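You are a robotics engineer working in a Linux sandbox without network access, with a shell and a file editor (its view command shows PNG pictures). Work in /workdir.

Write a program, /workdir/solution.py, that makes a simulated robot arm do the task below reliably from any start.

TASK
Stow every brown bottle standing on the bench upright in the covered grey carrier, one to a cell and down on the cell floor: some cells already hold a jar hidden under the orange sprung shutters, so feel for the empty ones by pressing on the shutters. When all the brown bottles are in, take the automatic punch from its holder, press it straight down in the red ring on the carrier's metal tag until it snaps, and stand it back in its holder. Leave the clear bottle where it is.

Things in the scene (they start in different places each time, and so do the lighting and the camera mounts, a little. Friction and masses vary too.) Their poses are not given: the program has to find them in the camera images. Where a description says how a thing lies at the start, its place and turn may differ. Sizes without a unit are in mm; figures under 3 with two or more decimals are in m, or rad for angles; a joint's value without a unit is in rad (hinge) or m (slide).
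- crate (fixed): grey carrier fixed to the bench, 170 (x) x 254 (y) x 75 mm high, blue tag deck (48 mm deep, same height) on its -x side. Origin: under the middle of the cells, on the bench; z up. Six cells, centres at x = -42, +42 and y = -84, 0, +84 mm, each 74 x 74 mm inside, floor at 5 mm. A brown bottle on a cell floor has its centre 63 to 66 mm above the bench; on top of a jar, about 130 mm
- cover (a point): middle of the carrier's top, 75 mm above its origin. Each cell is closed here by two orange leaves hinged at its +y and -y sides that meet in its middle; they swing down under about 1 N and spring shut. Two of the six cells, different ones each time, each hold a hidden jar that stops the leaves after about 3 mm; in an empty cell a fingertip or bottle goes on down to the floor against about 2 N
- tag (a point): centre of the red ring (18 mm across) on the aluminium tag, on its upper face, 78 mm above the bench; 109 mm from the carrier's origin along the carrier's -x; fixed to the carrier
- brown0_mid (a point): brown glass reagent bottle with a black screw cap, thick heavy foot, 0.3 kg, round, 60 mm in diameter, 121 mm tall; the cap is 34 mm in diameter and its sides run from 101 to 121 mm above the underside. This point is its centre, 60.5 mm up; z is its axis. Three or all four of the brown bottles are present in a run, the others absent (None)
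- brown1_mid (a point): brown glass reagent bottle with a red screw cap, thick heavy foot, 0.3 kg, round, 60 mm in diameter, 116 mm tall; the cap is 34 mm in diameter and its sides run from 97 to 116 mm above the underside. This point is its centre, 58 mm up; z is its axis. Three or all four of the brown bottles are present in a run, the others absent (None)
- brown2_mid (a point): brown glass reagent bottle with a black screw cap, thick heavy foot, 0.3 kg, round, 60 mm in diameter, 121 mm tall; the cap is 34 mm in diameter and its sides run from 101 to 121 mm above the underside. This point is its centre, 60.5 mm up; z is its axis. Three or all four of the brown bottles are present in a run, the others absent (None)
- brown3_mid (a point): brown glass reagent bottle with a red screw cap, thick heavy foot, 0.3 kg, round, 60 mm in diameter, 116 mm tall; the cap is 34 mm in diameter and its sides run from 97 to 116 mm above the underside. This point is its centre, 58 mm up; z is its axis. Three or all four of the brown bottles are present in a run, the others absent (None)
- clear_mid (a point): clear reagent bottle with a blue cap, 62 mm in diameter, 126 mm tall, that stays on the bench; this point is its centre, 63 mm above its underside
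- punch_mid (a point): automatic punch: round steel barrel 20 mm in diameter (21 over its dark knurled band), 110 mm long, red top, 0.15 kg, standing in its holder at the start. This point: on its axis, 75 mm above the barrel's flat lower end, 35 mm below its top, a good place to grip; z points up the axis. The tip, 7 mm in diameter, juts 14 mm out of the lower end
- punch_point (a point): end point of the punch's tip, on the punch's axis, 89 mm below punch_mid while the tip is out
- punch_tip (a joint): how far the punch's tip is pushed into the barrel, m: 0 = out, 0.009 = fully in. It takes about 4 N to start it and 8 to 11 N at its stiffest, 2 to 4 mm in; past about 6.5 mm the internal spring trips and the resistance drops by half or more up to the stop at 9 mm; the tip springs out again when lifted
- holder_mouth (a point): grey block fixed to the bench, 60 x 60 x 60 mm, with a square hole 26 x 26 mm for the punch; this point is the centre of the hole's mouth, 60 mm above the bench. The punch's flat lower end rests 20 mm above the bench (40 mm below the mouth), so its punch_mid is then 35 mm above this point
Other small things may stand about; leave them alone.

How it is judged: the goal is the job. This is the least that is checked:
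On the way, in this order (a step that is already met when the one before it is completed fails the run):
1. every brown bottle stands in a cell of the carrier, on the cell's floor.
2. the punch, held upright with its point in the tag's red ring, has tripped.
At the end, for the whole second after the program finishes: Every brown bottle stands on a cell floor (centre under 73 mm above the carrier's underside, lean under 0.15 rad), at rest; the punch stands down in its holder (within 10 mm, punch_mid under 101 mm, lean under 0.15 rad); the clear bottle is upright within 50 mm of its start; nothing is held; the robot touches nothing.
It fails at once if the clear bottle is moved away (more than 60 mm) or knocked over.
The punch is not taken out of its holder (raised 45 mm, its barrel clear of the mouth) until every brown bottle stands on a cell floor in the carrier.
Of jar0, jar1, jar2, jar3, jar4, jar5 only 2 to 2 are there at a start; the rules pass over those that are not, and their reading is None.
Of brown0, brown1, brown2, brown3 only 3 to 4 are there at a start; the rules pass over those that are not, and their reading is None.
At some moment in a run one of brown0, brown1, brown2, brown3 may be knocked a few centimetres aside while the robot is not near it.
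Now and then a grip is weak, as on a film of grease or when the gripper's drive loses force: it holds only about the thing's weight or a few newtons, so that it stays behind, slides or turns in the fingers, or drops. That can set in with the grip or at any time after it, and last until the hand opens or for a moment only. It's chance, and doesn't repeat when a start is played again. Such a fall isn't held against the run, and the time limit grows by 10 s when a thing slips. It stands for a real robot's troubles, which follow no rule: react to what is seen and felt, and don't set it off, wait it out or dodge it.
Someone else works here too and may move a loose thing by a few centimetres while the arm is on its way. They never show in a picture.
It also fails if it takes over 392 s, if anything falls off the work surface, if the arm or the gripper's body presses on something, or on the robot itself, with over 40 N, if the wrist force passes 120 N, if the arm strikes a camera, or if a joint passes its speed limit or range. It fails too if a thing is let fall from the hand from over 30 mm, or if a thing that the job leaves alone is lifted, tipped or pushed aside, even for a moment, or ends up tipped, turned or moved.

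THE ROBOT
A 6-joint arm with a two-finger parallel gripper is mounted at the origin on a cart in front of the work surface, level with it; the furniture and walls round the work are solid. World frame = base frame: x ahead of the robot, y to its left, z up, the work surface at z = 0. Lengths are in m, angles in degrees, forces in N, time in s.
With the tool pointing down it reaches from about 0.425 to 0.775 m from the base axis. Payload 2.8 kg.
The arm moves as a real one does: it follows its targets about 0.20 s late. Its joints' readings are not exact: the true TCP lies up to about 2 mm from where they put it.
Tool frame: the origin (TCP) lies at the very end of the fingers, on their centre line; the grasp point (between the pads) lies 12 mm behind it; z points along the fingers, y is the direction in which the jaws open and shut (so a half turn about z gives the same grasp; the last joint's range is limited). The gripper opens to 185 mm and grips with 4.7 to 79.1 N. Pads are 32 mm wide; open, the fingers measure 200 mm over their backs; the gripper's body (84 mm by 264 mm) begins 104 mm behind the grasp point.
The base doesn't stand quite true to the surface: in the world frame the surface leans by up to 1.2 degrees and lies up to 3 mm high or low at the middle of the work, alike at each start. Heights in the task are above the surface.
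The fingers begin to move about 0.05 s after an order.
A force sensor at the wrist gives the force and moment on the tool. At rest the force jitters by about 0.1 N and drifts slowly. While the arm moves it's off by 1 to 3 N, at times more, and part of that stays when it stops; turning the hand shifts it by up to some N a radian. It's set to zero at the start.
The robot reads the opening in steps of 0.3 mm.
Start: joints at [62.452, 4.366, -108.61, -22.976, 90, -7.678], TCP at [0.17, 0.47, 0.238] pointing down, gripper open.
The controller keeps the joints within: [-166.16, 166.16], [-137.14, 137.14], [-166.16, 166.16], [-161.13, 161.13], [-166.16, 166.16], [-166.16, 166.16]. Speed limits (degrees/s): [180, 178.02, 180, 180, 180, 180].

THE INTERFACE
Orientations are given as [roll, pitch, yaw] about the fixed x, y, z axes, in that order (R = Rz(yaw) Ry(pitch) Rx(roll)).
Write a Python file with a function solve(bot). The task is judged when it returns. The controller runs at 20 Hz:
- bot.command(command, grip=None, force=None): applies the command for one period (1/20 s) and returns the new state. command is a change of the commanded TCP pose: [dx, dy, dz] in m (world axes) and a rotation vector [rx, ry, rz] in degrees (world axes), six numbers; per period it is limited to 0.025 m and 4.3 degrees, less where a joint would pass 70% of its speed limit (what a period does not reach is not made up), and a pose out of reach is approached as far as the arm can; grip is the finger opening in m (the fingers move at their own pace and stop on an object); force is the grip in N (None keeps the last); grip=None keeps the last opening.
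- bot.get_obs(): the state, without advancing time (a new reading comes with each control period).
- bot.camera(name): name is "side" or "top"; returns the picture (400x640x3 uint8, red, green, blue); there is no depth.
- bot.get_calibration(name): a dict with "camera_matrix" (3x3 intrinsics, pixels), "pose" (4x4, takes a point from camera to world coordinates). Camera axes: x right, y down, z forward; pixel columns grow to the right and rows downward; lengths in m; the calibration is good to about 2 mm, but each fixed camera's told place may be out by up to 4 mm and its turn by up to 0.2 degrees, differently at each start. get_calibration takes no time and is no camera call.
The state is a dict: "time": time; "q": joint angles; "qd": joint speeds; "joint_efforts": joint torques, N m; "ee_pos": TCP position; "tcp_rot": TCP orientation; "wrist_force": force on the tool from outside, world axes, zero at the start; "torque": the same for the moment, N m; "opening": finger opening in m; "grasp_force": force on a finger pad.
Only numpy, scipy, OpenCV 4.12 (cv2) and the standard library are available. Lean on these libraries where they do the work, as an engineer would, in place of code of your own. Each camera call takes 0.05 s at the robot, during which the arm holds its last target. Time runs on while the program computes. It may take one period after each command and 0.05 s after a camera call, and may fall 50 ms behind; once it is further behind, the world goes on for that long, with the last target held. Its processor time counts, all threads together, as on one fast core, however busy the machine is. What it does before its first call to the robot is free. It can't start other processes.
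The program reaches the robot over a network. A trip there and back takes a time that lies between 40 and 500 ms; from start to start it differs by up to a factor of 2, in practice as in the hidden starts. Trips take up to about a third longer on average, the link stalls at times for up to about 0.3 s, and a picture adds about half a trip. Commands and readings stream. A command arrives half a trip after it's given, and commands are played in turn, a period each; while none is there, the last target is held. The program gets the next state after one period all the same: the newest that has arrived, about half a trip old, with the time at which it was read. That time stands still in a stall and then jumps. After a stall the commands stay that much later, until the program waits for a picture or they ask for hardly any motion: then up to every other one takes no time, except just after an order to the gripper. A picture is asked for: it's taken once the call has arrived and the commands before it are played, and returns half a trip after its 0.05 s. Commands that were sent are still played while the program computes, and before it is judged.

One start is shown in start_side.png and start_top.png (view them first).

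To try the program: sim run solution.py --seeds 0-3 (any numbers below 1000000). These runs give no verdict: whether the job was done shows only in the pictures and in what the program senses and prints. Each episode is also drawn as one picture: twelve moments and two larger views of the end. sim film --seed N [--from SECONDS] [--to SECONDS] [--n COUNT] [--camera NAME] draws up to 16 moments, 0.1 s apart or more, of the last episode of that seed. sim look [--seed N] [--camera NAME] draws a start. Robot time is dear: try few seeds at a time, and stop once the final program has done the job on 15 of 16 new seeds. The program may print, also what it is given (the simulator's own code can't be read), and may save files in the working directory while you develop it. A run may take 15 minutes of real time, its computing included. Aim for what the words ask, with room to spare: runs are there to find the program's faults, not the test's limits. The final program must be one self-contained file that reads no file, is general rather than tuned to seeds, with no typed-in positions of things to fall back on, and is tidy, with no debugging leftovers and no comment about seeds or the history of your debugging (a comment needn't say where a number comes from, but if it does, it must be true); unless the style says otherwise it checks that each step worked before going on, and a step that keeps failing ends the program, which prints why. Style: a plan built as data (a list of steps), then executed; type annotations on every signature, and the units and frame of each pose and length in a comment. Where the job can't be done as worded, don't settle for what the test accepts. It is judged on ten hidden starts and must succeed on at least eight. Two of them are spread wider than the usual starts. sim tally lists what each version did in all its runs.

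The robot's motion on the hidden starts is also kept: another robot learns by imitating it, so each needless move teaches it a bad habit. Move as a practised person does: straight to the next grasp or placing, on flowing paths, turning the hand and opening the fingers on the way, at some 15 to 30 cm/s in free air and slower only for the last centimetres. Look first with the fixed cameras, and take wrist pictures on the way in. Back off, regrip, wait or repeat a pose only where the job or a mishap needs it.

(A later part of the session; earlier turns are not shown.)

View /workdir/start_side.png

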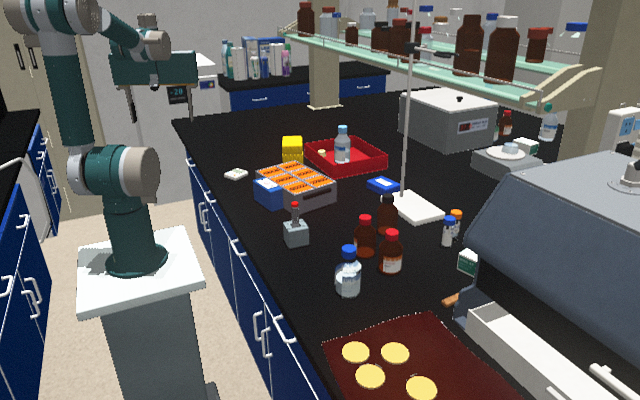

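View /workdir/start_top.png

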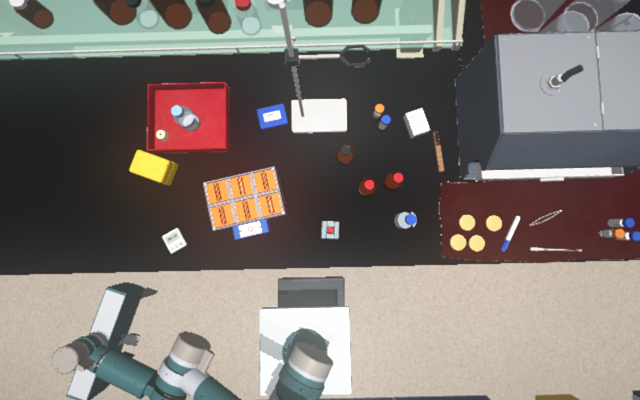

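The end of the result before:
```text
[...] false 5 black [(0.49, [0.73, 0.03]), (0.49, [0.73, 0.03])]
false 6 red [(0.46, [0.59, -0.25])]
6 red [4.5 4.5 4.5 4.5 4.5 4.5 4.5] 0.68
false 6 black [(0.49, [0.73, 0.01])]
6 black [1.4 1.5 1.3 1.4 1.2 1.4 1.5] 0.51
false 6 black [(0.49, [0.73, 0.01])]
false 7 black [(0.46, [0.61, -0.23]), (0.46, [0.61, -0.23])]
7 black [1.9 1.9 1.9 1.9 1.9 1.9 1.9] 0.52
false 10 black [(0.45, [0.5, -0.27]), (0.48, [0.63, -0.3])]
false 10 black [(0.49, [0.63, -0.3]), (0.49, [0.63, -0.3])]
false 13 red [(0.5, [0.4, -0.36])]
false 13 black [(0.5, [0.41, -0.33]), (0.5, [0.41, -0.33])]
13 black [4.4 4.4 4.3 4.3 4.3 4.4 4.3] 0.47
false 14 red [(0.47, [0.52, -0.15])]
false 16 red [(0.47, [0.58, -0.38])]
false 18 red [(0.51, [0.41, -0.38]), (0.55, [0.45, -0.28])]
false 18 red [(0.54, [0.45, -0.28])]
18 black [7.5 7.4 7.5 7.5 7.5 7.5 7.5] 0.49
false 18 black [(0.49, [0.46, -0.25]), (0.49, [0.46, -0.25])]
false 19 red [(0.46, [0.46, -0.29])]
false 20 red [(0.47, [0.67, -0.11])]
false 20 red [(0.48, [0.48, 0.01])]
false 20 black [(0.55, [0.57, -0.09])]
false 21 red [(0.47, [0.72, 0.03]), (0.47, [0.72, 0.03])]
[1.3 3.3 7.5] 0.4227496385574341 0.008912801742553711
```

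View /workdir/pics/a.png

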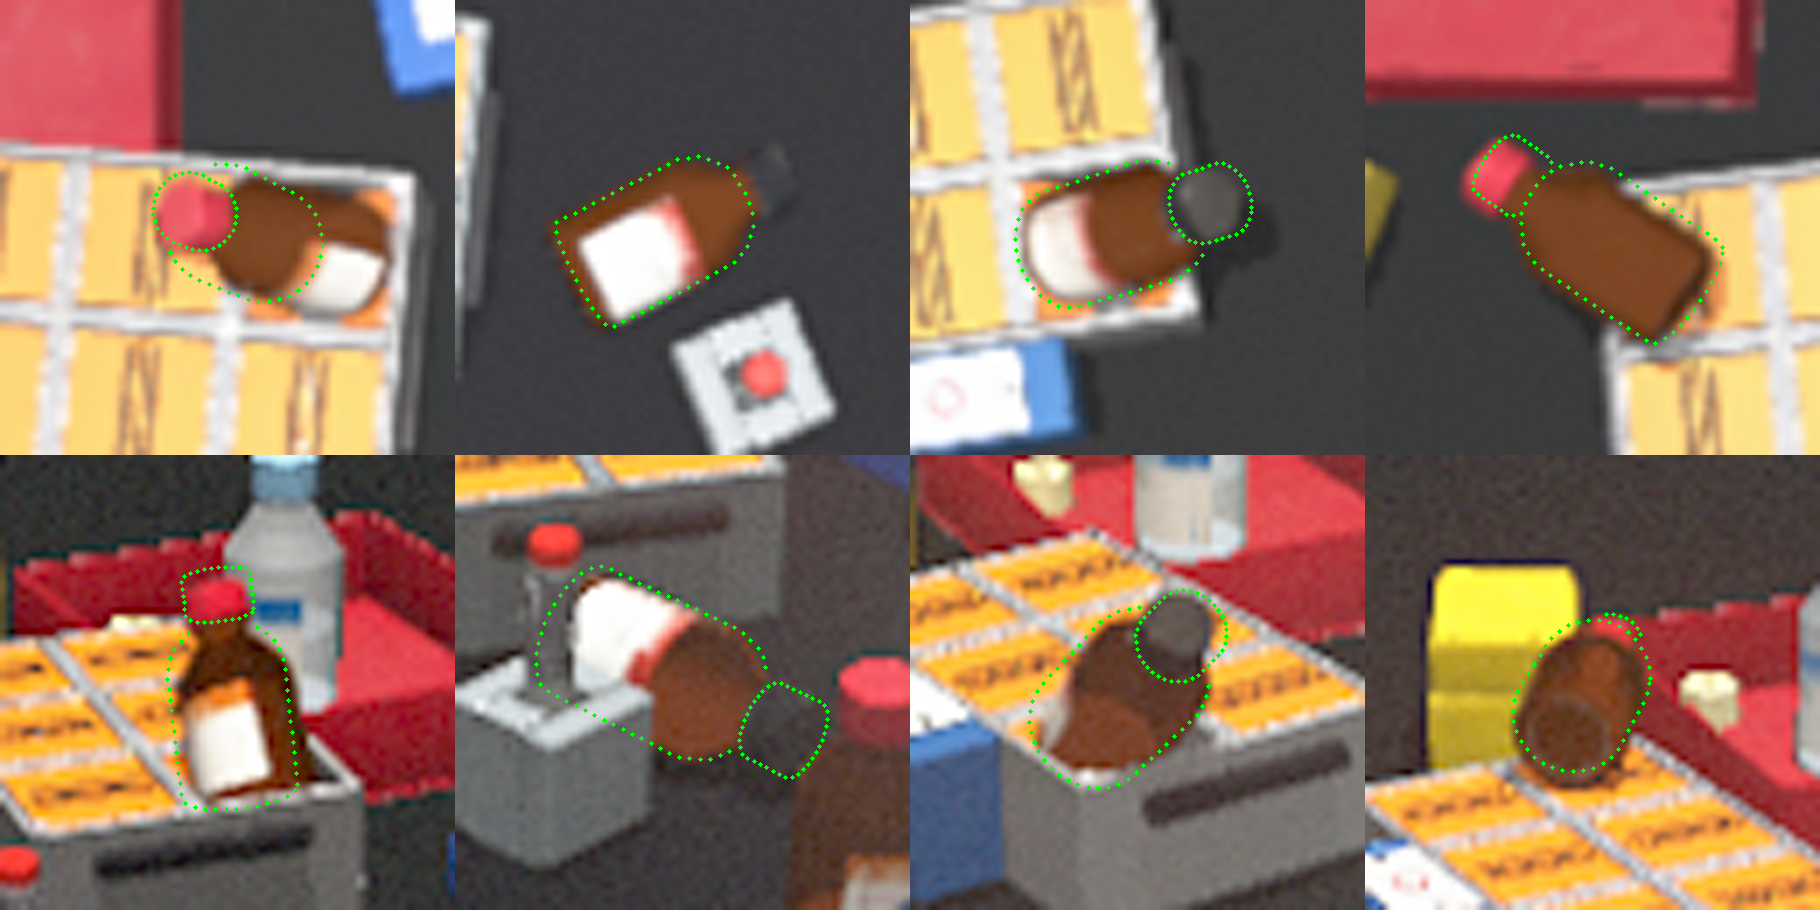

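```bash
cd /workdir; python3 - <<'E'
exec(open('/workdir/dev/ed.py').read())
rep('''"""Redness where the picture has changed, leaving out the shutters' bright orange."""''','''"""Redness where the picture has changed: a white label counts as brown, and the shutters'
    bright orange does not count."""''')
rep("    return np.maximum(np.minimum(excess(image, 0, 1), not_orange), 0) * (change > 12)","""    label = np.clip(image.min(axis=2).astype(np.float32) - 130, 0, 40)
    return np.maximum(np.minimum(excess(image, 0, 1), not_orange), label) * (change > 12)""")
between("    def sight_from_side","    def punch_stands_in_holder",'''    def sight_from_side(self, bottle: Bottle, near: Array) -> tuple[Array, float]:
        """Where near an xy (m) the side camera now sees the bottle stand, and the fit's score,
        which is marked down the further away that is."""
        doubt = 1.5  # score per m
        redness = excess(self.bot.camera("side"), 0, 1)
        places = near + square_grid(0.102, 0.003)
        for other in [self.clear, self.punch, *(other.xy for other in self.bottles if other is not bottle)]:
            places = places[np.linalg.norm(places - other, axis=1) > 0.056]
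        pixels = self.side.project(np.c_[places, np.full(len(places), bottle.cap.low)])
        scores = edge_scores(redness, bottle_edges(self.side, bottle.cap, at(near, 0)),
                             pixels - self.side.project(at(near, bottle.cap.low)), 20)
        guess = places[np.argmax(scores - doubt * np.linalg.norm(places - near, axis=1))]
        xy, score = locate_bottle(self.side, redness, bottle.cap, guess, 1)
        return xy, score - doubt * distance(xy, near)

''')
rep("(0.5 if moved else 0.3)","(0.44 if moved else 0.3)");rep("            if score > 0.6:","            if score > 0.55:")
save()
E
sed -i 's/s2>.45/s2>.42/' dev/t5.py; python3 dev/t7.py; python3 dev/t5.py
```

View /workdir/pics/a.png

```text
   stray -0.68 [ 0.704  0.193  0.106 -0.561 -0.056]
5 3 (array([0.70693278, 0.16211511, 0.05736985]), array([-0.05310686,  0.53207365,  0.84503094])) 2.5451371669769287
   stray -0.68 [ 0.593 -0.113  0.03   1.466  0.693]
7 2 (array([ 0.56725869, -0.05876631,  0.03264043]), array([ 0.42697855, -0.90284588, -0.05058293])) 3.1505286693573
   stray -0.6 [0.625 0.047 0.105 0.833 0.034]
8 2 (array([0.62364483, 0.09215623, 0.06452273]), array([ 0.03009859, -0.73986979,  0.67207646])) 2.8196640014648438
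   stray -0.68 [ 0.641  0.319  0.106 -1.11   0.732]
9 3 (array([0.60971153, 0.27200417, 0.09167722]), array([0.53449628, 0.81057726, 0.23932871])) 2.388150930404663
false 1 black [(0.43, [0.42, -0.3]), (0.49, [0.42, -0.3])]
false 1 black [(0.47, [0.42, -0.3]), (0.45, [0.42, -0.3])]
2 black [1.9 1.9 1.9 1.9 1.9 1.9 1.9] 0.39
2 black [1.7 1.7 1.7 1.7 1.7 1.7 1.7] 0.52
4 black [4.3 4.7 4.6 4.4 4.6 4.6 4.3] 0.46
5 black [  2.  191.7   2.    2.1   2.    2.    2. ] 0.3
5 black [0.7 0.7 0.7 0.7 0.7 0.7 0.7] 0.51
6 red [3.6 3.6 3.6 3.6 3.6 3.6 3.6] 0.48
6 red [4.5 4.5 4.5 4.5 4.5 4.5 4.5] 0.54
6 black [1.1 1.3 1.5 1.3 1.4 1.5 1.6] 0.45
7 black [1.9 1.9 1.9 1.9 1.8 1.9 1.9] 0.45
10 black [0.1 0.2 0.2 0.2 0.2 0.2 0.2] 0.55
false 10 black [(0.46, [0.63, -0.3])]
12 red [1.8 1.8 1.8 1.8 1.9 1.8 1.8] 0.51
13 black [4.3 4.1 4.3 4.3 4.4 4.3 4.4] 0.38
14 black [1. 1. 1. 1. 1. 1. 1.] 0.53
15 black [0.7 0.7 0.6 0.7 0.6 0.7 0.6] 0.49
18 black [7.5 7.5 7.5 7.6 7.5 7.6 7.5] 0.44
21 black [0.7 0.8 0.7 0.7 0.7 0.8 0.7] 0.52
22 black [1.  0.9 0.9 0.9 1.  0.9 0.9] 0.54
23 black [3.2 3.2 3.2 3.3 3.2 3.2 3.2] 0.53
[1.3 3.2 7.5] 0.29844701599759577 0.00999760627746582
```

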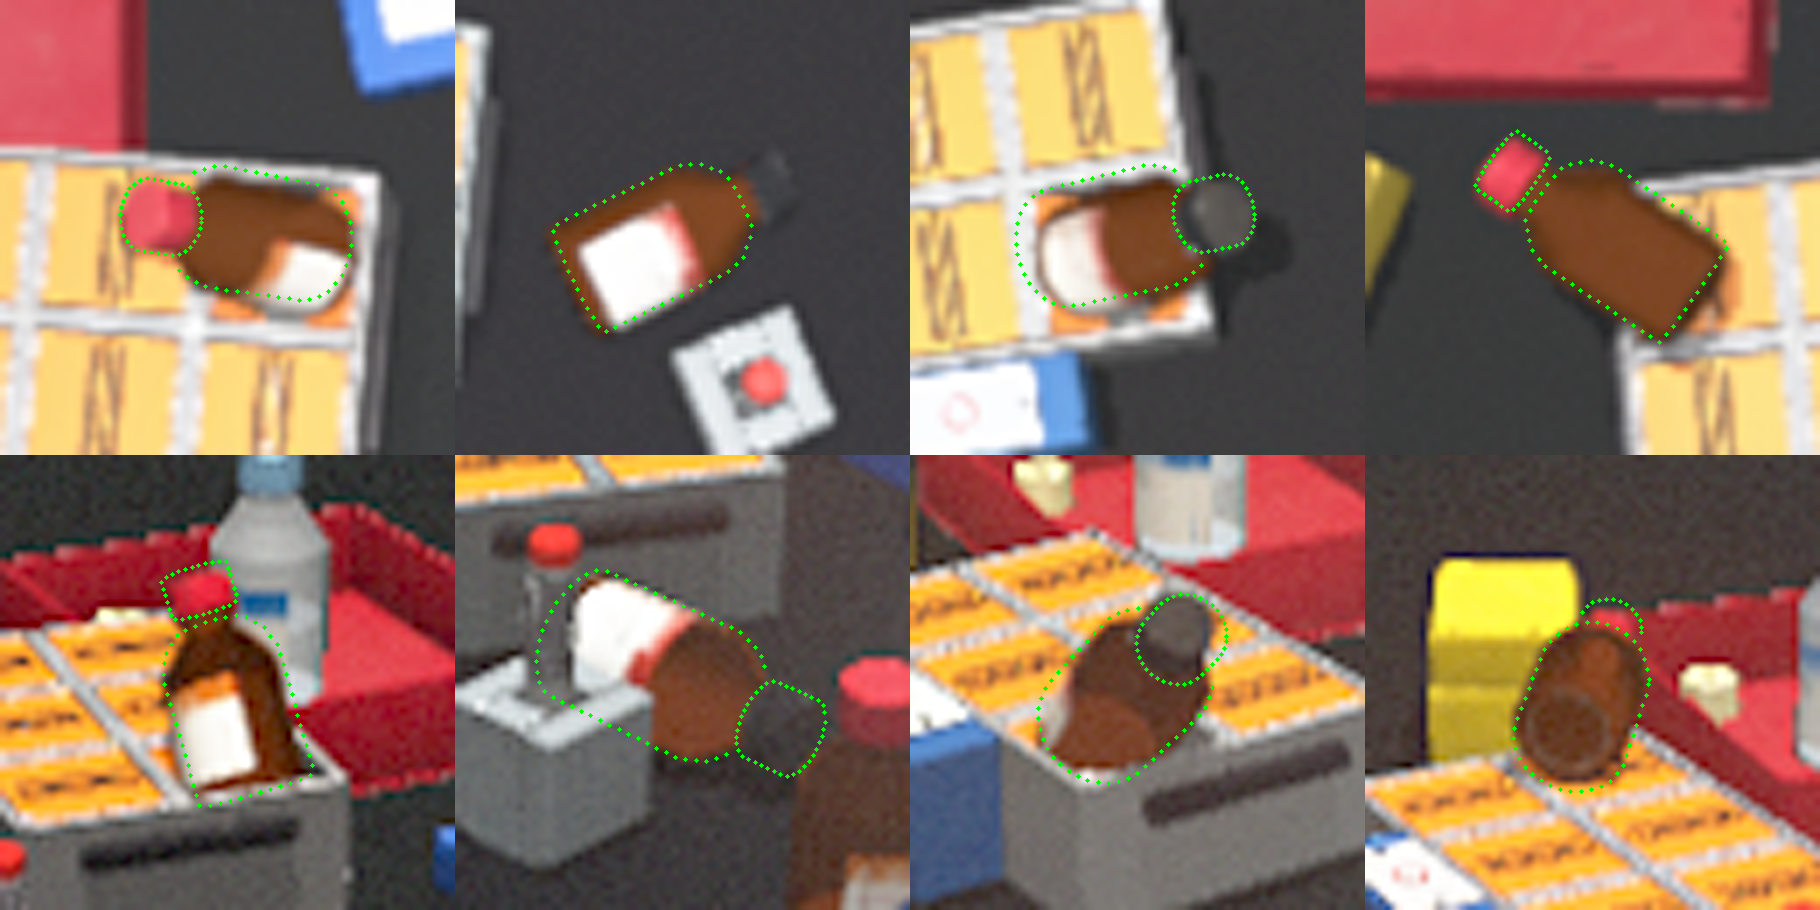

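```bash
cd /workdir; python3 - <<'E'
exec(open('/workdir/dev/ed.py').read())
rep("    label = np.clip(image.min(axis=2).astype(np.float32) - 130, 0, 40)","    label = np.clip(image.min(axis=2) - np.maximum(before.min(axis=2).astype(np.float32) + 20, 130), 0, 40)")
between("    orange = cv2.inRange","    def deck_likeness",'''    orange = cv2.inRange(cv2.cvtColor(image, cv2.COLOR_RGB2HSV), (8, 90, 120), (32, 255, 255))
    pitch = 0.006  # m, of the plan view that is searched
    ground = np.stack(np.meshgrid(np.arange(0.2, 1.0, pitch), np.arange(-0.6, 0.6, pitch)), axis=-1)
    pixels = camera.project(np.dstack([ground, np.full(ground.shape[:2], CARRIER_TOP)])).astype(np.float32)
    plan_view = cv2.remap(orange, pixels, None, cv2.INTER_LINEAR)
    half = 26  # template's half width, in steps of the plan view
    spots = square_grid(half, 1).reshape(2 * half + 1, -1, 2) * pitch
    best = -1.0
    for heading in np.radians(np.arange(-90, 90, 4)):
        template = np.all(np.abs(spots @ turn(heading)) < (0.079, 0.121), axis=2).astype(np.uint8)
        _, score, _, (u, v) = cv2.minMaxLoc(cv2.matchTemplate(plan_view, template, cv2.TM_CCOEFF))
        if score > best:
            best, origin, yaw = score, ground[v + half, u + half], heading
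    warmth = excess(image, 0, 2)
    for _ in range(2):
        cells = [at(xy, CARRIER_TOP) for xy in origin + CELLS @ turn(yaw).T]
        seen, scores = zip(*(locate(camera, warmth, edges_of(camera.box_outline(cell, yaw, (0.036, 0.036)), 2),
                                    cell, 4, 100) for cell in cells))
        origin = np.mean(seen, axis=0)
        moments = CELLS.T @ (seen - origin)
        yaw = np.arctan2(moments[0, 1] - moments[1, 0], np.trace(moments))
    if min(scores) < 0.45:
        return None

''')
rep("cv2.INTER_LINEAR)) < 95","cv2.INTER_LINEAR)) < 80")
rep("BOTTLE_OPENING = 0.075          # m, on the way down round a cap","BOTTLE_OPENING = 0.068          # m, round a cap\nNARROW_OPENING = 0.052          # m, round a cap where there is little room")
rep("grip=0.056,","grip=NARROW_OPENING,")
rep("MAX_FAILURES = 4 ","MAX_FAILURES = 5 ")
rep('self.state["grasp_force"] > 2 and','self.state["grasp_force"] > 0.5 and')
rep("        self._read(bot.get_obs())\n","        self.refresh()\n")
rep("    def send(self,",'''    def refresh(self) -> None:
        self._read(self.bot.get_obs())

    def send(self,''')
between("    def look_while_fingers_move","        clear = find_clear_bottle(self.top, image)\n        if clear is not None and d",'''    def look_while_fingers_move(self) -> None:
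        """Register the resting hand, and follow the loose things that have been moved.
        Those that the arm hides keep their place."""
        image = self.bot.camera("top")
        self.arm.refresh()
        self.registration.sight_hand(image, self.arm.position, self.arm.attitude, 0.001)
        seen = [bottle for bottle in find_bottles(self.top, image)
                if not self.over_carrier(bottle.xy) and distance(bottle.xy, self.arm.target) > BODY_RADIUS]
        pairs = [(distance(old.xy, new.xy), old, new) for old in self.bottles for new in seen if old.cap is new.cap]
        matched: set[Bottle] = set()
        for gap, old, new in sorted(pairs, key=lambda pair: pair[0]):
            if gap < 0.13 and not matched & {old, new}:
                matched |= {old, new}
                if gap > 0.006:
                    print("   top: moved", old.xy.round(3), new.xy.round(3))  #DBG
                    old.xy = new.xy
        room = MOST_BOTTLES - len(self.bottles) - len(self.stowed) - (self.held is not None)
        self.bottles += [bottle for bottle in seen if bottle not in matched][:room]
        if any(bottle not in matched for bottle in seen): print("   UNMATCHED", [b.xy for b in seen if b not in matched])  #DBG
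''')
rep("find_bottles(self.top, image)[:4]","find_bottles(self.top, image)[:MOST_BOTTLES]")
rep("range(1, len(CELLS) - JARS + 1)","range(1, MOST_BOTTLES + 1)")
rep("# Bottles.\n","# Bottles.\nMOST_BOTTLES = 4\n")
between("    def punch_stands_in_holder","    # -- the layout",'''    def check_punch_in_holder(self) -> None:
        """Check that the punch's red top is where it belongs: from the side, or failing that
        from the top with the arm moved aside."""
        rings = [(PUNCH_TOP - 0.012, PUNCH_RADIUS), (PUNCH_TOP, PUNCH_RADIUS)]
        edges = edges_of(self.side.round_outline(at(self.punch, 0), rings))
        score = match_edges(true_redness(self.bot.camera("side")), edges, square_grid(3, 1), 60)[1]
        print("   punch seen", round(score, 2))  #DBG
        if score < 0.55:
            self.move_aside()
            seen = find_punch(self.top, self.bot.camera("top"))
            if seen is None or distance(seen, self.punch) > 0.01:
                raise Mishap("the punch is not standing in its holder")
        self.punch_out = False

    def move_aside(self) -> None:
        """Take the arm out of the top camera's way."""
        if distance(self.arm.target, self.aside) > 0.01:
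            self.arm.follow(self.way_to(self.aside))

''')
between("def new_redness","def find_stray_bottle",'''def true_redness(image: Image) -> Array:
    """Redness that leaves out the shutters' bright orange."""
    return np.maximum(np.minimum(excess(image, 0, 1), 3 * (125 - image[..., 1].astype(np.float32))), 0)


def new_redness(image: Image, before: Image) -> Array:
    """Redness where the picture has changed, with a white label counting as brown."""
    change = cv2.absdiff(cv2.blur(image, (3, 3)), cv2.blur(before, (3, 3))).max(axis=2)
    label = np.clip(image.min(axis=2) - np.maximum(before.min(axis=2).astype(np.float32) + 20, 130), 0, 40)
    return np.maximum(true_redness(image), label) * (change > 12)


''')
rep('''        arm.follow([*path, self.grasp], speed=0.15, slow_end=0.012)
        arm.order_grip(0.0, BOTTLE_GRIP)
        self.held = bottle
        self.bottles.remove(bottle)
''','''        others = [self.clear, *(other.xy for other in self.bottles if other is not bottle)]
        crowded = min(distance(xy, bottle.xy) for xy in others) < 0.075
        arm.follow([*path, self.grasp], speed=0.15, slow_end=0.012, grip=NARROW_OPENING if crowded else None)
        arm.order_grip(0.0, BOTTLE_GRIP)
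        self.held = bottle
        self.bottles.remove(bottle)
        arm.wait_for(lambda: arm.opening < 0.04, 0.15)  # the arm trails its target
''')
rep("        bottle = self.next_bottle()\n        hover","        bottle = self.wanted = min(self.bottles, key=lambda bottle: distance(bottle.xy, self.carrier))\n        hover")
between("    def next_bottle","    def pick_bottle","")
rep('"""Grip the next bottle by its cap, after a last look from above it."""','"""Grip the bottle nearest the carrier by its cap, after a last look from above it."""')
rep("        self.held: Bottle | None = None\n","        self.wanted: Bottle | None = None     # the one last reached for\n        self.held: Bottle | None = None\n")
rep("self.arm.order_grip(0.06)","self.arm.order_grip(BOTTLE_OPENING)")
between("    def lower_into","        pictures = [",'''    def lower_into(self, cell: int) -> bool:
        """Take the held bottle down to the cell's floor; False if something stops it."""
        arm, hang = self.arm, self.hang
        xy = self.aim(self.held.xy, self.on_carrier(CELLS[cell]))
        headroom = 0.008 if self.over_carrier(arm.target) else 0.022
        path = list(plan_route(arm.target + 0.006 * UP, at(xy, TAG_TOP + 0.008 + hang), hang,
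                               self.obstacles(BODY_RADIUS, headroom)))
        touch = Touch(arm, at(xy, CARRIER_TOP + 0.002 + hang))
        shutter, floor = SHUTTER_TOP + hang, CELL_FLOOR + hang  # m, TCP heights
        if len(self.jars) < JARS:
            # The arm is stiff and its readings are late, so a press goes only a few mm deep;
            # it goes deeper if the bottle has ridden up in the fingers and feels nothing.
            for depth in (0.006, 0.011, 0.016):
                arm.follow([*path, at(xy, shutter - depth)], slow_zone=(0, shutter + 0.006), slow=0.03)
                arm.wait_for(lambda: touch.push() > JAR_PUSH or touch.height() < shutter - depth + 0.003)
                path = []
                print(f"   probe z {(arm.position[2]-hang)*1000:.1f} push {touch.push():.1f}")  #DBG
                if touch.push() > JAR_PUSH:
                    return False
                if touch.push() > SHUTTER_PUSH:
                    break
        arm.press([*path, at(xy, floor - 0.003)], touch, 2 * JAR_PUSH)
        print(f"   t {arm.state['time']:.1f} cell {cell} floor z {(arm.position[2]-hang)*1000:.1f} push {touch.push():.1f}")  #DBG
        return touch.height() < CELL_FLOOR + self.held.cap.top  # its cap is between the pads, so it is down

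    def recover_bottle(self, mishap: Mishap) -> None:
        """After a failed pick or a slip: open the hand and find the bottle again."""
        arm, bottle = self.arm, self.wanted
        if arm.held_width is not None:
            return
        arm.order_grip(BOTTLE_OPENING)
        if self.held is not None:
            self.bottles.append(self.held)
            self.held = None
        if not isinstance(mishap, Lost):
            self.look_again(bottle)
        elif self.over_carrier(mishap.where, BODY_RADIUS):
            self.look_again(bottle)
        elif np.linalg.norm(mishap.where - self.grasp) > 0.04:  # otherwise it has just stayed behind
            seen, score = self.sight_from_side(bottle, mishap.where[:2])
            print("   lost, side", seen.round(3), round(score, 2))  #DBG
            if score > 0.55:
                bottle.xy = seen
            else:
                self.look_again(bottle)

    def look_again(self, missing: Bottle) -> None:
        """Move the arm aside and find every bottle.  If one is not standing on the bench, it
        is stood up, unless it has fallen right into a cell."""
        self.move_aside()
''')
rep("find_stray_bottle(features, missing.cap, known, near)","find_stray_bottle(features, missing.cap, known)")
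rep('''known: Sequence[Array],
                      near: Array) ->''','''
                      known: Sequence[Array]) ->''');rep("cap: Cap, \n","cap: Cap,\n")
rep("in any attitude near an xy (m), from\n    the top and then the side camera's redness.","in any attitude, from\n    the top and then the side camera's redness.")
rep("if distance(top.unproject(pixel, 0.06), near) < 0.25\n","if in_workspace(top.unproject(pixel, 0.06))\n")
rep('raise Mishap("the cameras do not show it")','raise Mishap("the cameras do not show the fallen bottle")')
rep('raise Mishap("it is out of reach")','raise Mishap("the fallen bottle is out of reach")')
rep("JAR_PUSH = ","SHUTTER_PUSH = 1.0              # N, less than the shutters push back with\nJAR_PUSH = ")
between("    while (step := next","    print(\"The bottles are",'''    while (step := next((step for step in plan if not step.done()), None)) is not None:
        action = step.action
        while True:
            try:
                action()
                break
            except Mishap as mishap:
                failures[step.name] += 1
                print(f"Could not {step.name}: {mishap}.")
                if failures[step.name] >= MAX_FAILURES:
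                    print(f"Stopping, as that step has failed {MAX_FAILURES} times.")
                    return
                action = partial(step.recover, mishap)
''')
save()
E
sed -n '/^# -* paths/,$p' solution.py
```

```text
# ---------------------------------------------------------------- paths

@dataclass(frozen=True)
class Obstacle:
    """An upright cylinder that a carried thing's axis keeps out of, or its lower end above."""
    xy: Array      # m
    radius: float  # m
    top: float     # m


def rounded(corners: Sequence[Array], cut: float) -> Array:
    """Points (m) along a polyline whose corners are rounded off over up to cut (m)."""
    points = [np.asarray(corners[0])]
    for corner in corners[1:]:
        if np.linalg.norm(corner - points[-1]) > 1e-6:
            points.append(np.asarray(corner))
    path = [points[0][None]]
    t = np.linspace(0, 1, 16)[:, None]
    for i in range(1, len(points) - 1):
        ends = []
        for j in (i - 1, i + 1):
            leg = points[j] - points[i]
            share = 1.0 if j in (0, len(points) - 1) else 0.5
            ends.append(points[i] + leg * min(share, cut / np.linalg.norm(leg)))
        path.append((1 - t) ** 2 * ends[0] + 2 * t * (1 - t) * points[i] + t ** 2 * ends[1])
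    return np.vstack([*path, points[-1]])


def resample(path: Array, spacing: float) -> Array:
    """The path (m) as points evenly spaced at about the given spacing (m)."""
    arcs = np.r_[0, np.cumsum(np.linalg.norm(np.diff(path, axis=0), axis=1))]
    even = np.linspace(0, arcs[-1], max(3, int(arcs[-1] / spacing) + 1))
    return np.column_stack([np.interp(even, arcs, column) for column in path.T])


def within_reach(path: Array) -> bool:
    """Whether the hand, pointing down, gets to every point (m) with the elbow still bent."""
    radii = np.linalg.norm(path[:, :2], axis=1)
    inner, outer = min(INNER_REACH, radii[0], radii[-1]), max(OUTER_REACH, radii[0], radii[-1])
    return bool(inner - 0.005 < radii.min() and radii.max() < outer + 0.005
                and np.hypot(radii - 0.217, path[:, 2] + 0.015).max() < 0.636)


def plan_route(start: Array, goal: Array, hang: float, obstacles: Sequence[Obstacle]) -> Array:
    """A short, rounded TCP path (m) that leaves start upward and comes down on goal, with
    a thing whose lower end hangs the given length (m) below the TCP clear of the obstacles."""
    span = distance(start, goal)
    across = np.cross(UP, goal - start) / max(span, 1e-6)
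    least = max(start[2], goal[2]) + 0.012
    highest = max([least, *(obstacle.top + hang + 0.015 for obstacle in obstacles)])
    routes = []
    for leave, arrive, swerve in itertools.product(
            np.linspace(start[2] + 0.01, highest + 0.02, 6), np.linspace(goal[2] + 0.008, highest, 4),
            (0.0, 0.04, -0.04, 0.08, -0.08, 0.13, -0.13)):
        first, last = at(start, leave), at(goal, arrive)
        corners = [start, first, (first + last) / 2 + swerve * across, last, goal]
        length = np.linalg.norm(np.diff(corners, axis=0), axis=1).sum()
        routes += [(length + penalty, corners, cut) for cut, penalty in ((0.3, 0), (0.05, 0.05), (0.015, 0.15))]
    centres = np.array([obstacle.xy for obstacle in obstacles])
    radii, tops = np.array([[obstacle.radius, obstacle.top] for obstacle in obstacles]).T
    for end in (start, goal):  # a thing that is already close need only come no closer
        gaps = np.linalg.norm(centres - end[:2], axis=1)
        radii = np.where(end[2] - hang < tops, np.minimum(radii, gaps - 0.004), radii)
    for _, corners, cut in sorted(routes, key=lambda route: route[0]):
        path = resample(rounded(corners, cut), 0.008)
        gaps = np.linalg.norm(path[:, None, :2] - centres, axis=2)
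        if not np.any((gaps < radii) & (path[:, 2:] - hang < tops)) and within_reach(path):
            return rounded(corners, cut)
    raise Mishap("no clear path within reach")


def time_path(path: Array, speed: float, slow_start: float, slow_end: float, slow: float) -> Array:
    """One point (m) per period along the path, from rest to rest, at up to speed (m/s), and
    at the slow speed (m/s) over the first slow_start and the last slow_end (m) of it."""
    points = resample(path, 0.001)
    steps = np.diff(points, axis=0)
    lengths = np.maximum(np.linalg.norm(steps, axis=1), 1e-9)
    arcs = np.r_[0, np.cumsum(lengths)]
    bends = np.linalg.norm(np.diff(steps / lengths[:, None], axis=0), axis=1) / lengths[1:]
    bends = np.maximum(cv2.GaussianBlur(bends, (0, 0), 4).ravel(), 1e-6)
    limits = np.r_[0, np.minimum(speed, np.sqrt(ACCELERATION / bends)), 0]
    limits = np.where((arcs < slow_start) | (arcs > arcs[-1] - slow_end), np.minimum(limits, slow), limits)
    gain = 2 * ACCELERATION * arcs
    speeds = np.sqrt(np.maximum(np.minimum(
        np.minimum.accumulate(limits ** 2 - gain) + gain,
        np.minimum.accumulate((limits ** 2 + gain)[::-1])[::-1] - gain), 0))
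    times = np.r_[0, np.cumsum(2 * lengths / np.maximum(speeds[1:] + speeds[:-1], 1e-6))]
    ticks = np.linspace(0, times[-1], int(np.ceil(times[-1] / PERIOD)) + 1)[1:]
    return np.column_stack([np.interp(ticks, times, column) for column in points.T])


def pointing_down(yaw: float) -> Rotation:
    """The hand's attitude with the fingers down and the jaws closing across the yaw (rad)."""
    return Rotation.from_euler("xyz", [np.pi, 0, yaw])


# ---------------------------------------------------------------- arm

Watch = Callable[[], bool]


class Arm:
    """Streams TCP targets in the bench frame and keeps the latest readings."""

    def __init__(self, bot: Any) -> None:
        self.bot = bot
        self.history: deque[tuple[Array, float]] = deque(maxlen=60)  # position and force, as read
        self.held_width: float | None = None         # m, of the thing in the hand
        self.refresh()
        self.target = self.position.copy()           # m, last commanded TCP position
        self.velocity = np.zeros(3)                  # m per period, last commanded
        self.attitude = BENCH_ROTATION.inv() * Rotation.from_euler("xyz", self.state["tcp_rot"], degrees=True)

    def _read(self, state: dict[str, Any]) -> None:
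        self.state = state
        self.position = BENCH_ROTATION.inv().apply(state["ee_pos"] - BENCH_ORIGIN)  # m, as read
        self.opening = float(state["opening"])                                      # m
        self.force = float(state["wrist_force"][2])                                 # N, upward
        self.history.append((self.position, self.force))

    def refresh(self) -> None:
        self._read(self.bot.get_obs())

    def send(self, target: Array, attitude: Rotation, grip: float | None = None,
             force: float | None = None) -> None:
        """Command one period: TCP target (m), attitude, opening (m) and grip force (N)."""
        self.velocity = target - self.target
        twist = (attitude * self.attitude.inv()).as_rotvec(degrees=True)
        command = np.r_[BENCH_ROTATION.apply(self.velocity), BENCH_ROTATION.apply(twist)]
        self.target, self.attitude = target, attitude
        self._read(self.bot.command(command.tolist(), grip=grip, force=force))
        if self.held_width is not None and self.opening < 0.6 * self.held_width:
            self.held_width = None
            where = self.position
            self.brake()
            raise Lost(where)

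    def brake(self) -> None:
        """Come smoothly to rest."""
        periods = int(np.linalg.norm(self.velocity) / (2 * ACCELERATION * PERIOD ** 2))
        for step in np.linspace(self.velocity, 0, periods + 1, endpoint=False)[1:]:
            self.send(self.target + step, self.attitude)

    def follow(self, path: Sequence[Array], speed: float = CRUISE, slow_start: float = 0.0,
               slow_end: float = 0.0, slow: float = 0.05, grip: float | None = None,
               attitude: Rotation | None = None, stop: Watch | None = None) -> bool:
        """Move from the present target through the points (m), turning on the way to the
        attitude (by default: down, jaws across the line from the base).
         Returns whether stop() cut the move short."""
        points = time_path(np.vstack([self.target, *path]), speed, slow_start, slow_end, slow)
        points = np.vstack([self.target, points])
        level = np.r_[0, np.cumsum(np.linalg.norm(np.diff(points[:, :2], axis=0), axis=1))]
        progress = level / level[-1] if level[-1] > 0.05 else (1 - np.cos(np.linspace(0, np.pi, len(points)))) / 2
        final = pointing_down(azimuth(points[-1])) if attitude is None else attitude
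        fastest = np.diff(progress).max() * (final * self.attitude.inv()).magnitude() / PERIOD  # rad/s
        periods = len(points) - 1
        ticks = np.linspace(0, periods, int(np.ceil(periods * max(1.0, fastest / TURN_RATE))) + 1)[1:]
        *columns, progress = (np.interp(ticks, np.arange(periods + 1), column) for column in (*points.T, progress))
        points = np.column_stack(columns)
        attitudes = Slerp([0, 1], Rotation.concatenate([self.attitude, final]))(progress)
        for i, point in enumerate(points):
            self.send(point, attitudes[i], grip if i == 0 else None)
            if stop is not None and stop():
                return True
        return False

    def wait_for(self, condition: Watch, timeout: float = 2.5) -> bool:
        """Hold still until the readings meet the condition, for at most timeout (s)."""
        for _ in range(round(timeout / PERIOD)):
            if condition():
                return True
            self.send(self.target, self.attitude)
        return condition()

    def order_grip(self, opening: float, force: float | None = None) -> None:
        self.held_width = None
        self.send(self.target, self.attitude, opening, force)

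    def confirm_grip(self, width: float) -> None:
        """Wait for the closing fingers, and check that they hold a thing of that width (m)."""
        self.wait_for(lambda: self.state["grasp_force"] > 0.5 and self.opening < width + 0.002
                      or self.opening < 0.6 * width)
        if abs(self.opening - width) > 0.006:
            raise Mishap(f"the fingers closed to {self.opening * 1000:.0f} mm, not {width * 1000:.0f}")
        self.held_width = width

    def confirm_release(self, width: float) -> None:
        """Wait until the opening fingers are clear of a thing of that width (m)."""
        if not self.wait_for(lambda: self.opening > width + 0.008):
            raise Mishap("the fingers did not open")


class Touch:
    """The upward push on the hand at a spot (TCP position, m), counted from the force
    read on the way down to it.  The readings lag, so each is judged by its own position."""

    def __init__(self, arm: Arm, spot: Array) -> None:
        self.arm, self.spot = arm, spot
        self.baseline = arm.force  # N

    def height(self) -> float:
        """The TCP's height (m) as read; infinite until the hand is over the spot."""
        return float(self.arm.position[2]) if distance(self.arm.position, self.spot) < 0.015 else np.inf

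    def push(self) -> float:
        """N; zero until the hand is over the spot."""
        if self.height() == np.inf:
            return 0.0
        free = [force for position, force in self.arm.history
                if position[2] > self.spot[2] and distance(position, self.spot) < 0.1]
        if free:
            self.baseline = float(np.median(free[-7:]))
        return self.arm.force - self.baseline


# ---------------------------------------------------------------- the job

class Job:
    """What is known of the scene, and the steps that act on it.  Things' xy are kept as the
    top camera has them and are turned into the arm's when they are used."""

    def __init__(self, bot: Any) -> None:
        self.bot = bot
        self.arm = Arm(bot)
        self.aside = self.arm.target.copy()   # m, TCP position at which the arm hides nothing
        self.top, self.side = Camera.from_robot(bot, "top"), Camera.from_robot(bot, "side")
        self.registration = Registration(self.top)
        self.first_pictures: list[Image] = []  # top and side
        self.carrier = np.zeros(2)            # m, origin
        self.carrier_yaw = 0.0                # rad
        self.punch = np.zeros(2)              # m, in its holder
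        self.clear = np.zeros(2)              # m, the clear bottle
        self.bottles: list[Bottle] = []       # still to be picked up
        self.wanted: Bottle | None = None     # the one last reached for
        self.held: Bottle | None = None
        self.stowed: dict[int, Bottle] = {}   # by cell
        self.jars: set[int] = set()           # cells
        self.grasp = np.zeros(3)              # m, TCP position of the last grip
        self.hang = 0.0                       # m from the TCP down to the held thing's lowest point
        self.surveyed = self.punch_out = self.snapped = False

    # -- looking

    def survey(self) -> None:
        """Find everything with the fixed cameras before the arm moves."""
        self.first_pictures = [self.bot.camera("top"), self.bot.camera("side")]
        image = self.first_pictures[0]
        carrier, punch = find_carrier(self.top, image), find_punch(self.top, image)
        clear, self.bottles = find_clear_bottle(self.top, image), find_bottles(self.top, image)[:MOST_BOTTLES]
        if carrier is None or punch is None or clear is None or len(self.bottles) < 3:
            raise Mishap("the top camera does not show all the things")
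        (self.carrier, self.carrier_yaw), self.punch, self.clear = carrier, punch, clear
        self.registration.sight_hand(image, self.arm.target, self.arm.attitude, 0.003)
        # Shift the side camera's centre so that it sees the bottles where the top one does.
        edges = np.vstack([bottle_edges(self.side, bottle.cap, at(bottle.xy, 0)) for bottle in self.bottles])
        redness = excess(self.first_pictures[1], 0, 1)
        self.side.matrix[:2, 2] += match_edges(redness, edges, square_grid(9, 1), 20)[0]
        self.surveyed = True
        print("carrier", self.carrier.round(3), round(np.degrees(self.carrier_yaw)), "punch", self.punch.round(3), "clear", self.clear.round(3), [(b.cap.colour, b.xy.round(3).tolist()) for b in self.bottles])  #DBG

    def look_while_fingers_move(self) -> None:
        """Register the resting hand, and follow the loose things that have been moved.
        Those that the arm hides keep their place."""
        image = self.bot.camera("top")
        self.arm.refresh()
        self.registration.sight_hand(image, self.arm.position, self.arm.attitude, 0.001)
        seen = [bottle for bottle in find_bottles(self.top, image)
                if not self.over_carrier(bottle.xy) and distance(bottle.xy, self.arm.target) > BODY_RADIUS]
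        pairs = [(distance(old.xy, new.xy), old, new) for old in self.bottles for new in seen if old.cap is new.cap]
        matched: set[Bottle] = set()
        for gap, old, new in sorted(pairs, key=lambda pair: pair[0]):
            if gap < 0.13 and not matched & {old, new}:
                matched |= {old, new}
                if gap > 0.006:
                    print("   top: moved", old.xy.round(3), new.xy.round(3))  #DBG
< truncated lines 276-374 >
... raise Mishap("the bottle is no longer where it was")
        if moved:
            bottle.xy = seen
        self.grasp = at(to_arm(bottle.xy), bottle.cap.low - 0.002)
        path = rounded([hover, at(self.grasp, hover[2] - 0.005), at(self.grasp, hover[2] - 0.03)], 0.05)
        others = [self.clear, *(other.xy for other in self.bottles if other is not bottle)]
        crowded = min(distance(xy, bottle.xy) for xy in others) < 0.075
        arm.follow([*path, self.grasp], speed=0.15, slow_end=0.012, grip=NARROW_OPENING if crowded else None)
        arm.order_grip(0.0, BOTTLE_GRIP)
        self.held = bottle
        self.bottles.remove(bottle)
        arm.wait_for(lambda: arm.opening < 0.04, 0.15)  # the arm trails its target
        self.look_while_fingers_move()
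        arm.confirm_grip(2 * CAP_RADIUS)
        self.hang = arm.position[2]

    def stow_bottle(self) -> None:
        """Press the held bottle on one shutter after another, and stand it in the first
        cell whose shutter gives way."""
        for cell in range(len(CELLS)):
            if cell in self.stowed or cell in self.jars:
                continue
            if self.lower_into(cell):
                self.arm.order_grip(BOTTLE_OPENING)
                self.stowed[cell], self.held = self.held, None
                self.look_while_fingers_move()
                self.arm.confirm_release(2 * CAP_RADIUS)
                return
            self.jars.add(cell)
            print(f"   t {self.arm.state['time']:.1f} jar in cell {cell}")  #DBG
        self.jars.clear()
        raise Mishap("every free cell felt full")

    def lower_into(self, cell: int) -> bool:
        """Take the held bottle down to the cell's floor; False if something stops it."""
        arm, hang = self.arm, self.hang
        xy = self.aim(self.held.xy, self.on_carrier(CELLS[cell]))
        headroom = 0.008 if self.over_carrier(arm.target) else 0.022
        path = list(plan_route(arm.target + 0.006 * UP, at(xy, TAG_TOP + 0.008 + hang), hang,
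                               self.obstacles(BODY_RADIUS, headroom)))
        touch = Touch(arm, at(xy, CARRIER_TOP + 0.002 + hang))
        shutter, floor = SHUTTER_TOP + hang, CELL_FLOOR + hang  # m, TCP heights
        if len(self.jars) < JARS:
            # The arm is stiff and its readings are late, so a press goes only a few mm deep;
            # it goes deeper if the bottle has ridden up in the fingers and feels nothing.
            for depth in (0.006, 0.011, 0.016):
                arm.follow([*path, at(xy, shutter - depth)], slow_zone=(0, shutter + 0.006), slow=0.03)
                arm.wait_for(lambda: touch.push() > JAR_PUSH or touch.height() < shutter - depth + 0.003)
                path = []
                print(f"   probe z {(arm.position[2]-hang)*1000:.1f} push {touch.push():.1f}")  #DBG
                if touch.push() > JAR_PUSH:
                    return False
                if touch.push() > SHUTTER_PUSH:
                    break
        arm.press([*path, at(xy, floor - 0.003)], touch, 2 * JAR_PUSH)
        print(f"   t {arm.state['time']:.1f} cell {cell} floor z {(arm.position[2]-hang)*1000:.1f} push {touch.push():.1f}")  #DBG
        return touch.height() < CELL_FLOOR + self.held.cap.top  # its cap is between the pads, so it is down

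    def recover_bottle(self, mishap: Mishap) -> None:
        """After a failed pick or a slip: open the hand and find the bottle again."""
        arm, bottle = self.arm, self.wanted
        if arm.held_width is not None:
            return
        arm.order_grip(BOTTLE_OPENING)
        if self.held is not None:
            self.bottles.append(self.held)
            self.held = None
        if not isinstance(mishap, Lost):
            self.look_again(bottle)
        elif self.over_carrier(mishap.where, BODY_RADIUS):
            self.look_again(bottle)
        elif np.linalg.norm(mishap.where - self.grasp) > 0.04:  # otherwise it has just stayed behind
            seen, score = self.sight_from_side(bottle, mishap.where[:2])
            print("   lost, side", seen.round(3), round(score, 2))  #DBG
            if score > 0.55:
                bottle.xy = seen
            else:
                self.look_again(bottle)

    def look_again(self, missing: Bottle) -> None:
        """Move the arm aside and find every bottle.  If one is not standing on the bench, it
        is stood up, unless it has fallen right into a cell."""
        self.move_aside()
        pictures = [self.bot.camera("top"), self.bot.camera("side")]
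        standing = [bottle for bottle in find_bottles(self.top, pictures[0]) if not self.over_carrier(bottle.xy)]
        if len(standing) >= len(self.bottles):
            self.bottles = standing
            return
        known = [at(xy, 0.06) for xy in [*(bottle.xy for bottle in standing),
                                         *(self.on_carrier(CELLS[cell]) for cell in self.stowed)]]
        features = [(camera, new_redness(now, before)) for camera, now, before
                    in zip((self.top, self.side), pictures, self.first_pictures)]
        stray = find_stray_bottle(features, missing.cap, known)
        if stray is None:
            raise Mishap("the cameras do not show the fallen bottle")
        foot, axis = stray
        cap = foot + axis * missing.cap.top
        if self.over_carrier(cap) and axis[2] > 0.9 and abs(cap[2] - CELL_FLOOR - missing.cap.top) < 0.012:
            cell = min(range(len(CELLS)), key=lambda cell: distance(self.on_carrier(CELLS[cell]), cap))
            self.stowed[cell], self.bottles = missing, standing
            return
        taken = [self.clear, self.punch, *(bottle.xy for bottle in standing)]
        spots = [xy for xy in missing.xy + square_grid(0.3, 0.02)
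                 if 0.48 < np.linalg.norm(xy) < 0.64 and abs(azimuth(xy)) < 0.55 and not self.over_carrier(xy, 0.11)]
        missing.xy = min(spots, key=lambda xy: distance(xy, missing.xy)
                         + 10 * sum(max(0.0, 0.11 - distance(xy, other)) for other in taken))
        self.stand_up(missing, foot, axis)
        self.bottles = [*standing, missing]

    def stand_up(self, bottle: Bottle, foot: Array, axis: Array) -> None:
        """Lift a fallen bottle by its cap, turn it upright and set it down at bottle.xy.
        foot (m) and axis are how it lies."""
        arm, to_arm = self.arm, self.registration.to_arm
        lean = np.arccos(axis[2])
        length = bottle.cap.top - 0.009  # m from the foot to where it is held
        foot = at(to_arm(foot), foot[2])
        hold = foot + length * axis
        heading = azimuth(axis) if lean > 0.1 else azimuth(hold) + np.pi / 2
        yaw = nearest_half_turn(heading, azimuth(hold))  # the jaws close across the lean
        grasp = at(hold, max(hold[2] - PAD_DEPTH, 0.012))
        lifted = at(grasp, CLEAR_TOP + 0.02 + length - PAD_DEPTH)
        if not within_reach(np.array([grasp, lifted])):
            raise Mishap("the fallen bottle is out of reach")
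        touch = Touch(arm, grasp + 0.03 * UP)
        if arm.follow(self.way_to(lifted, grasp[2]), slow_end=0.04, slow=0.03, grip=NARROW_OPENING,
                      attitude=pointing_down(yaw), stop=lambda: touch.push() > 10):
            raise Mishap("the fingers met something on the way down")
        arm.order_grip(0.0, HINGE_GRIP if lean > MOST_TILT else FIRM_GRIP)
        arm.confirm_grip(2 * CAP_RADIUS)
        if lean > MOST_TILT:  # raise the cap about the foot first, the light grip acting as a hinge
            arc = [grasp - hold + foot + length * at(np.sin(angle) * turn(heading)[:, 0], np.cos(angle))
                   for angle in np.linspace(lean, MOST_TILT, 8)]
            arm.follow(arc, speed=0.06, attitude=arm.attitude)
            arm.send(arm.target, arm.attitude, force=FIRM_GRIP)
            lean = MOST_TILT
        # The wrist has room to tilt sideways only, so the lean is turned that way first.
        xy = to_arm(bottle.xy)
        sideways = nearest_half_turn(azimuth(xy) + np.pi / 2, heading)
        carried = pointing_down(yaw + sideways - heading)
        upright = Rotation.from_rotvec(lean * at(turn(sideways) @ (0, -1), 0)) * carried
        place = at(xy, length - 0.002) + upright.apply(PAD_DEPTH * UP)
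        over = at(place, lifted[2])
        arm.follow(rounded([arm.target, at(arm.target, over[2]), over], 0.03), speed=0.15,
                   slow_start=0.02, attitude=carried)
        arm.follow([over - 0.01 * UP], attitude=upright)
        touch = Touch(arm, place + 0.03 * UP)
        if not arm.follow([place], speed=0.15, slow_end=0.02, slow=0.02, attitude=upright,
                          stop=lambda: touch.push() > 6):
            arm.wait_for(lambda: touch.push() > 6 or touch.height() < place[2] + 0.002)
        print(f"   t {arm.state['time']:.1f} set down {(touch.height() - place[2]) * 1000:.1f} push {touch.push():.1f}")  #DBG
        arm.order_grip(BOTTLE_OPENING)
        arm.wait_for(lambda: arm.opening > BOTTLE_OPENING - 0.005)
        arm.follow([at(place, HOVER + 0.01)], attitude=upright)

    # -- the punch

    def take_punch(self) -> None:
        arm = self.arm
        self.grasp = at(self.registration.to_arm(self.punch), PUNCH_GRASP)
        arm.follow(self.way_to(at(self.grasp, HOVER), PUNCH_GRASP), slow_end=0.012, grip=PUNCH_OPENING)
        arm.order_grip(0.0, PUNCH_GRIP)
        arm.confirm_grip(2 * PUNCH_RADIUS)
        self.hang = arm.position[2] - PUNCH_POINT
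        self.punch_out = True

    def carry_punch(self, leave: float, goal: Array) -> list[Array]:
        """The TCP's path (m) that lifts the punch's point straight up past the height leave (m)
        and brings it down on the goal (m)."""
        start = at(self.arm.target, leave + 0.008 + self.hang)
        return list(plan_route(start, goal + self.hang * UP, self.hang, self.obstacles(PUNCH_RADIUS, 0.035)))

    def punch_tag(self) -> None:
        """Press the punch in the ring until it has snapped and come up against its stop."""
        arm, hang = self.arm, self.hang
        xy = self.aim(self.punch, self.on_carrier(TAG))
        touch = Touch(arm, at(xy, TAG_TOP + 0.003 + hang))

        def bottomed() -> bool:
            return touch.push() > PUNCH_BOTTOMED

        route = self.carry_punch(HOLDER_TOP, at(xy, TAG_TOP + 0.015))
        if not arm.follow([*route, at(xy, TAG_TOP - PUNCH_STROKE - 0.005 + hang)],
                          slow_start=0.006, slow_end=PUNCH_STROKE + 0.008, slow=0.025, stop=bottomed):
            arm.wait_for(bottomed, 1.8)
        print(f"   t {arm.state['time']:.1f} pressed z {(arm.position[2]-hang)*1000:.1f} push {touch.push():.1f}")  #DBG
        self.snapped = bottomed()
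        self.hang = max(arm.position[2] - TAG_TOP + PUNCH_STROKE, HOLDER_TOP) if self.snapped else hang
        if not self.snapped:
            raise Mishap("the punch did not snap")

    def return_punch(self) -> None:
        """Stand the punch back where it was gripped, feeling for the hole's rim on the way."""
        arm, hang = self.arm, self.hang
        path = self.carry_punch(TAG_TOP, at(self.grasp, HOLDER_TOP + 0.012))
        ring = [turn(angle) @ (0.0035, 0) for angle in np.radians([0, 180, 90, 270, 45, 225, 135, 315])]
        for offset in [np.zeros(2), *ring]:
            xy = self.grasp[:2] + offset
            touch = Touch(arm, at(xy, HOLDER_TOP - 0.008 + hang))
            if not arm.follow([*path, at(xy, HOLDER_TOP - 0.008 + hang), at(xy, PUNCH_POINT - 0.0015 + hang)],
                              slow_end=0.06, slow=0.045, stop=lambda: touch.push() > 6):
                arm.wait_for(lambda: touch.push() > 6 or touch.height() < PUNCH_POINT + 0.001 + hang)
            print(f"   t {arm.state['time']:.1f} holder z {(arm.position[2]-hang)*1000:.1f} push {touch.push():.1f}")  #DBG
            if touch.height() < PUNCH_POINT + 0.015 + hang:
                break
            path = [at(xy, HOLDER_TOP - 0.006 + hang)]
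        else:
            raise Mishap("the punch does not go into its holder")
        arm.order_grip(PUNCH_OPENING)
        arm.confirm_release(2 * PUNCH_RADIUS)
        arm.follow([at(xy, HOVER + 0.01)], slow_start=0.004)
        if not self.punch_stands_in_holder():
            raise Mishap("the punch is not standing in its holder")
        self.punch_out = False

    def recover_punch(self, mishap: Mishap) -> None:
        """Get the punch back into its holder, so that it can be gripped afresh."""
        if self.arm.held_width is not None:
            self.return_punch()
            return
        self.arm.order_grip(PUNCH_OPENING)
        self.arm.follow([at(self.arm.target, max(self.arm.target[2], HOVER + 0.01))])
        if not self.punch_stands_in_holder():
            raise Mishap("the punch has fallen")
        self.punch_out = False


# ---------------------------------------------------------------- the plan

@dataclass(frozen=True)
class Step:
    name: str
    action: Callable[[], None]              # raises Mishap if its own check fails
    done: Callable[[], bool]                # whether the step is not, or no longer, needed
    recover: Callable[[Mishap], None]       # gets ready for another try


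def make_plan(job: Job) -> list[Step]:
    def stowed(count: int) -> bool:
        return len(job.stowed) >= count or (not job.bottles and job.held is None)

    def picked(count: int) -> bool:
        return job.held is not None or stowed(count)

    plan = [Step("survey the bench", job.survey, lambda: job.surveyed, lambda mishap: None)]
    for n in range(1, MOST_BOTTLES + 1):
        plan += [Step(f"pick up bottle {n}", job.pick_bottle, partial(picked, n), job.recover_bottle),
                 Step(f"stow bottle {n}", job.stow_bottle, partial(stowed, n), job.recover_bottle)]
    return plan + [
        Step("take the punch", job.take_punch, lambda: job.punch_out or job.snapped, job.recover_punch),
        Step("punch the tag", job.punch_tag, lambda: job.snapped, job.recover_punch),
        Step("put the punch back", job.return_punch, lambda: not job.punch_out, job.recover_punch)]


def execute(plan: Sequence[Step]) -> None:
    """Do the first step that is still needed, until none is or one keeps failing."""
    failures: Counter[str] = Counter()
    while (step := next((step for step in plan if not step.done()), None)) is not None:
        action = step.action
        while True:
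            try:
                action()
                break
            except Mishap as mishap:
                failures[step.name] += 1
                print(f"Could not {step.name}: {mishap}.")
                if failures[step.name] >= MAX_FAILURES:
                    print(f"Stopping, as that step has failed {MAX_FAILURES} times.")
                    return
                action = partial(step.recover, mishap)
    print("The bottles are stowed, the tag is punched and the punch is back in its holder.")


def solve(bot: Any) -> None:
    execute(make_plan(Job(bot)))
```

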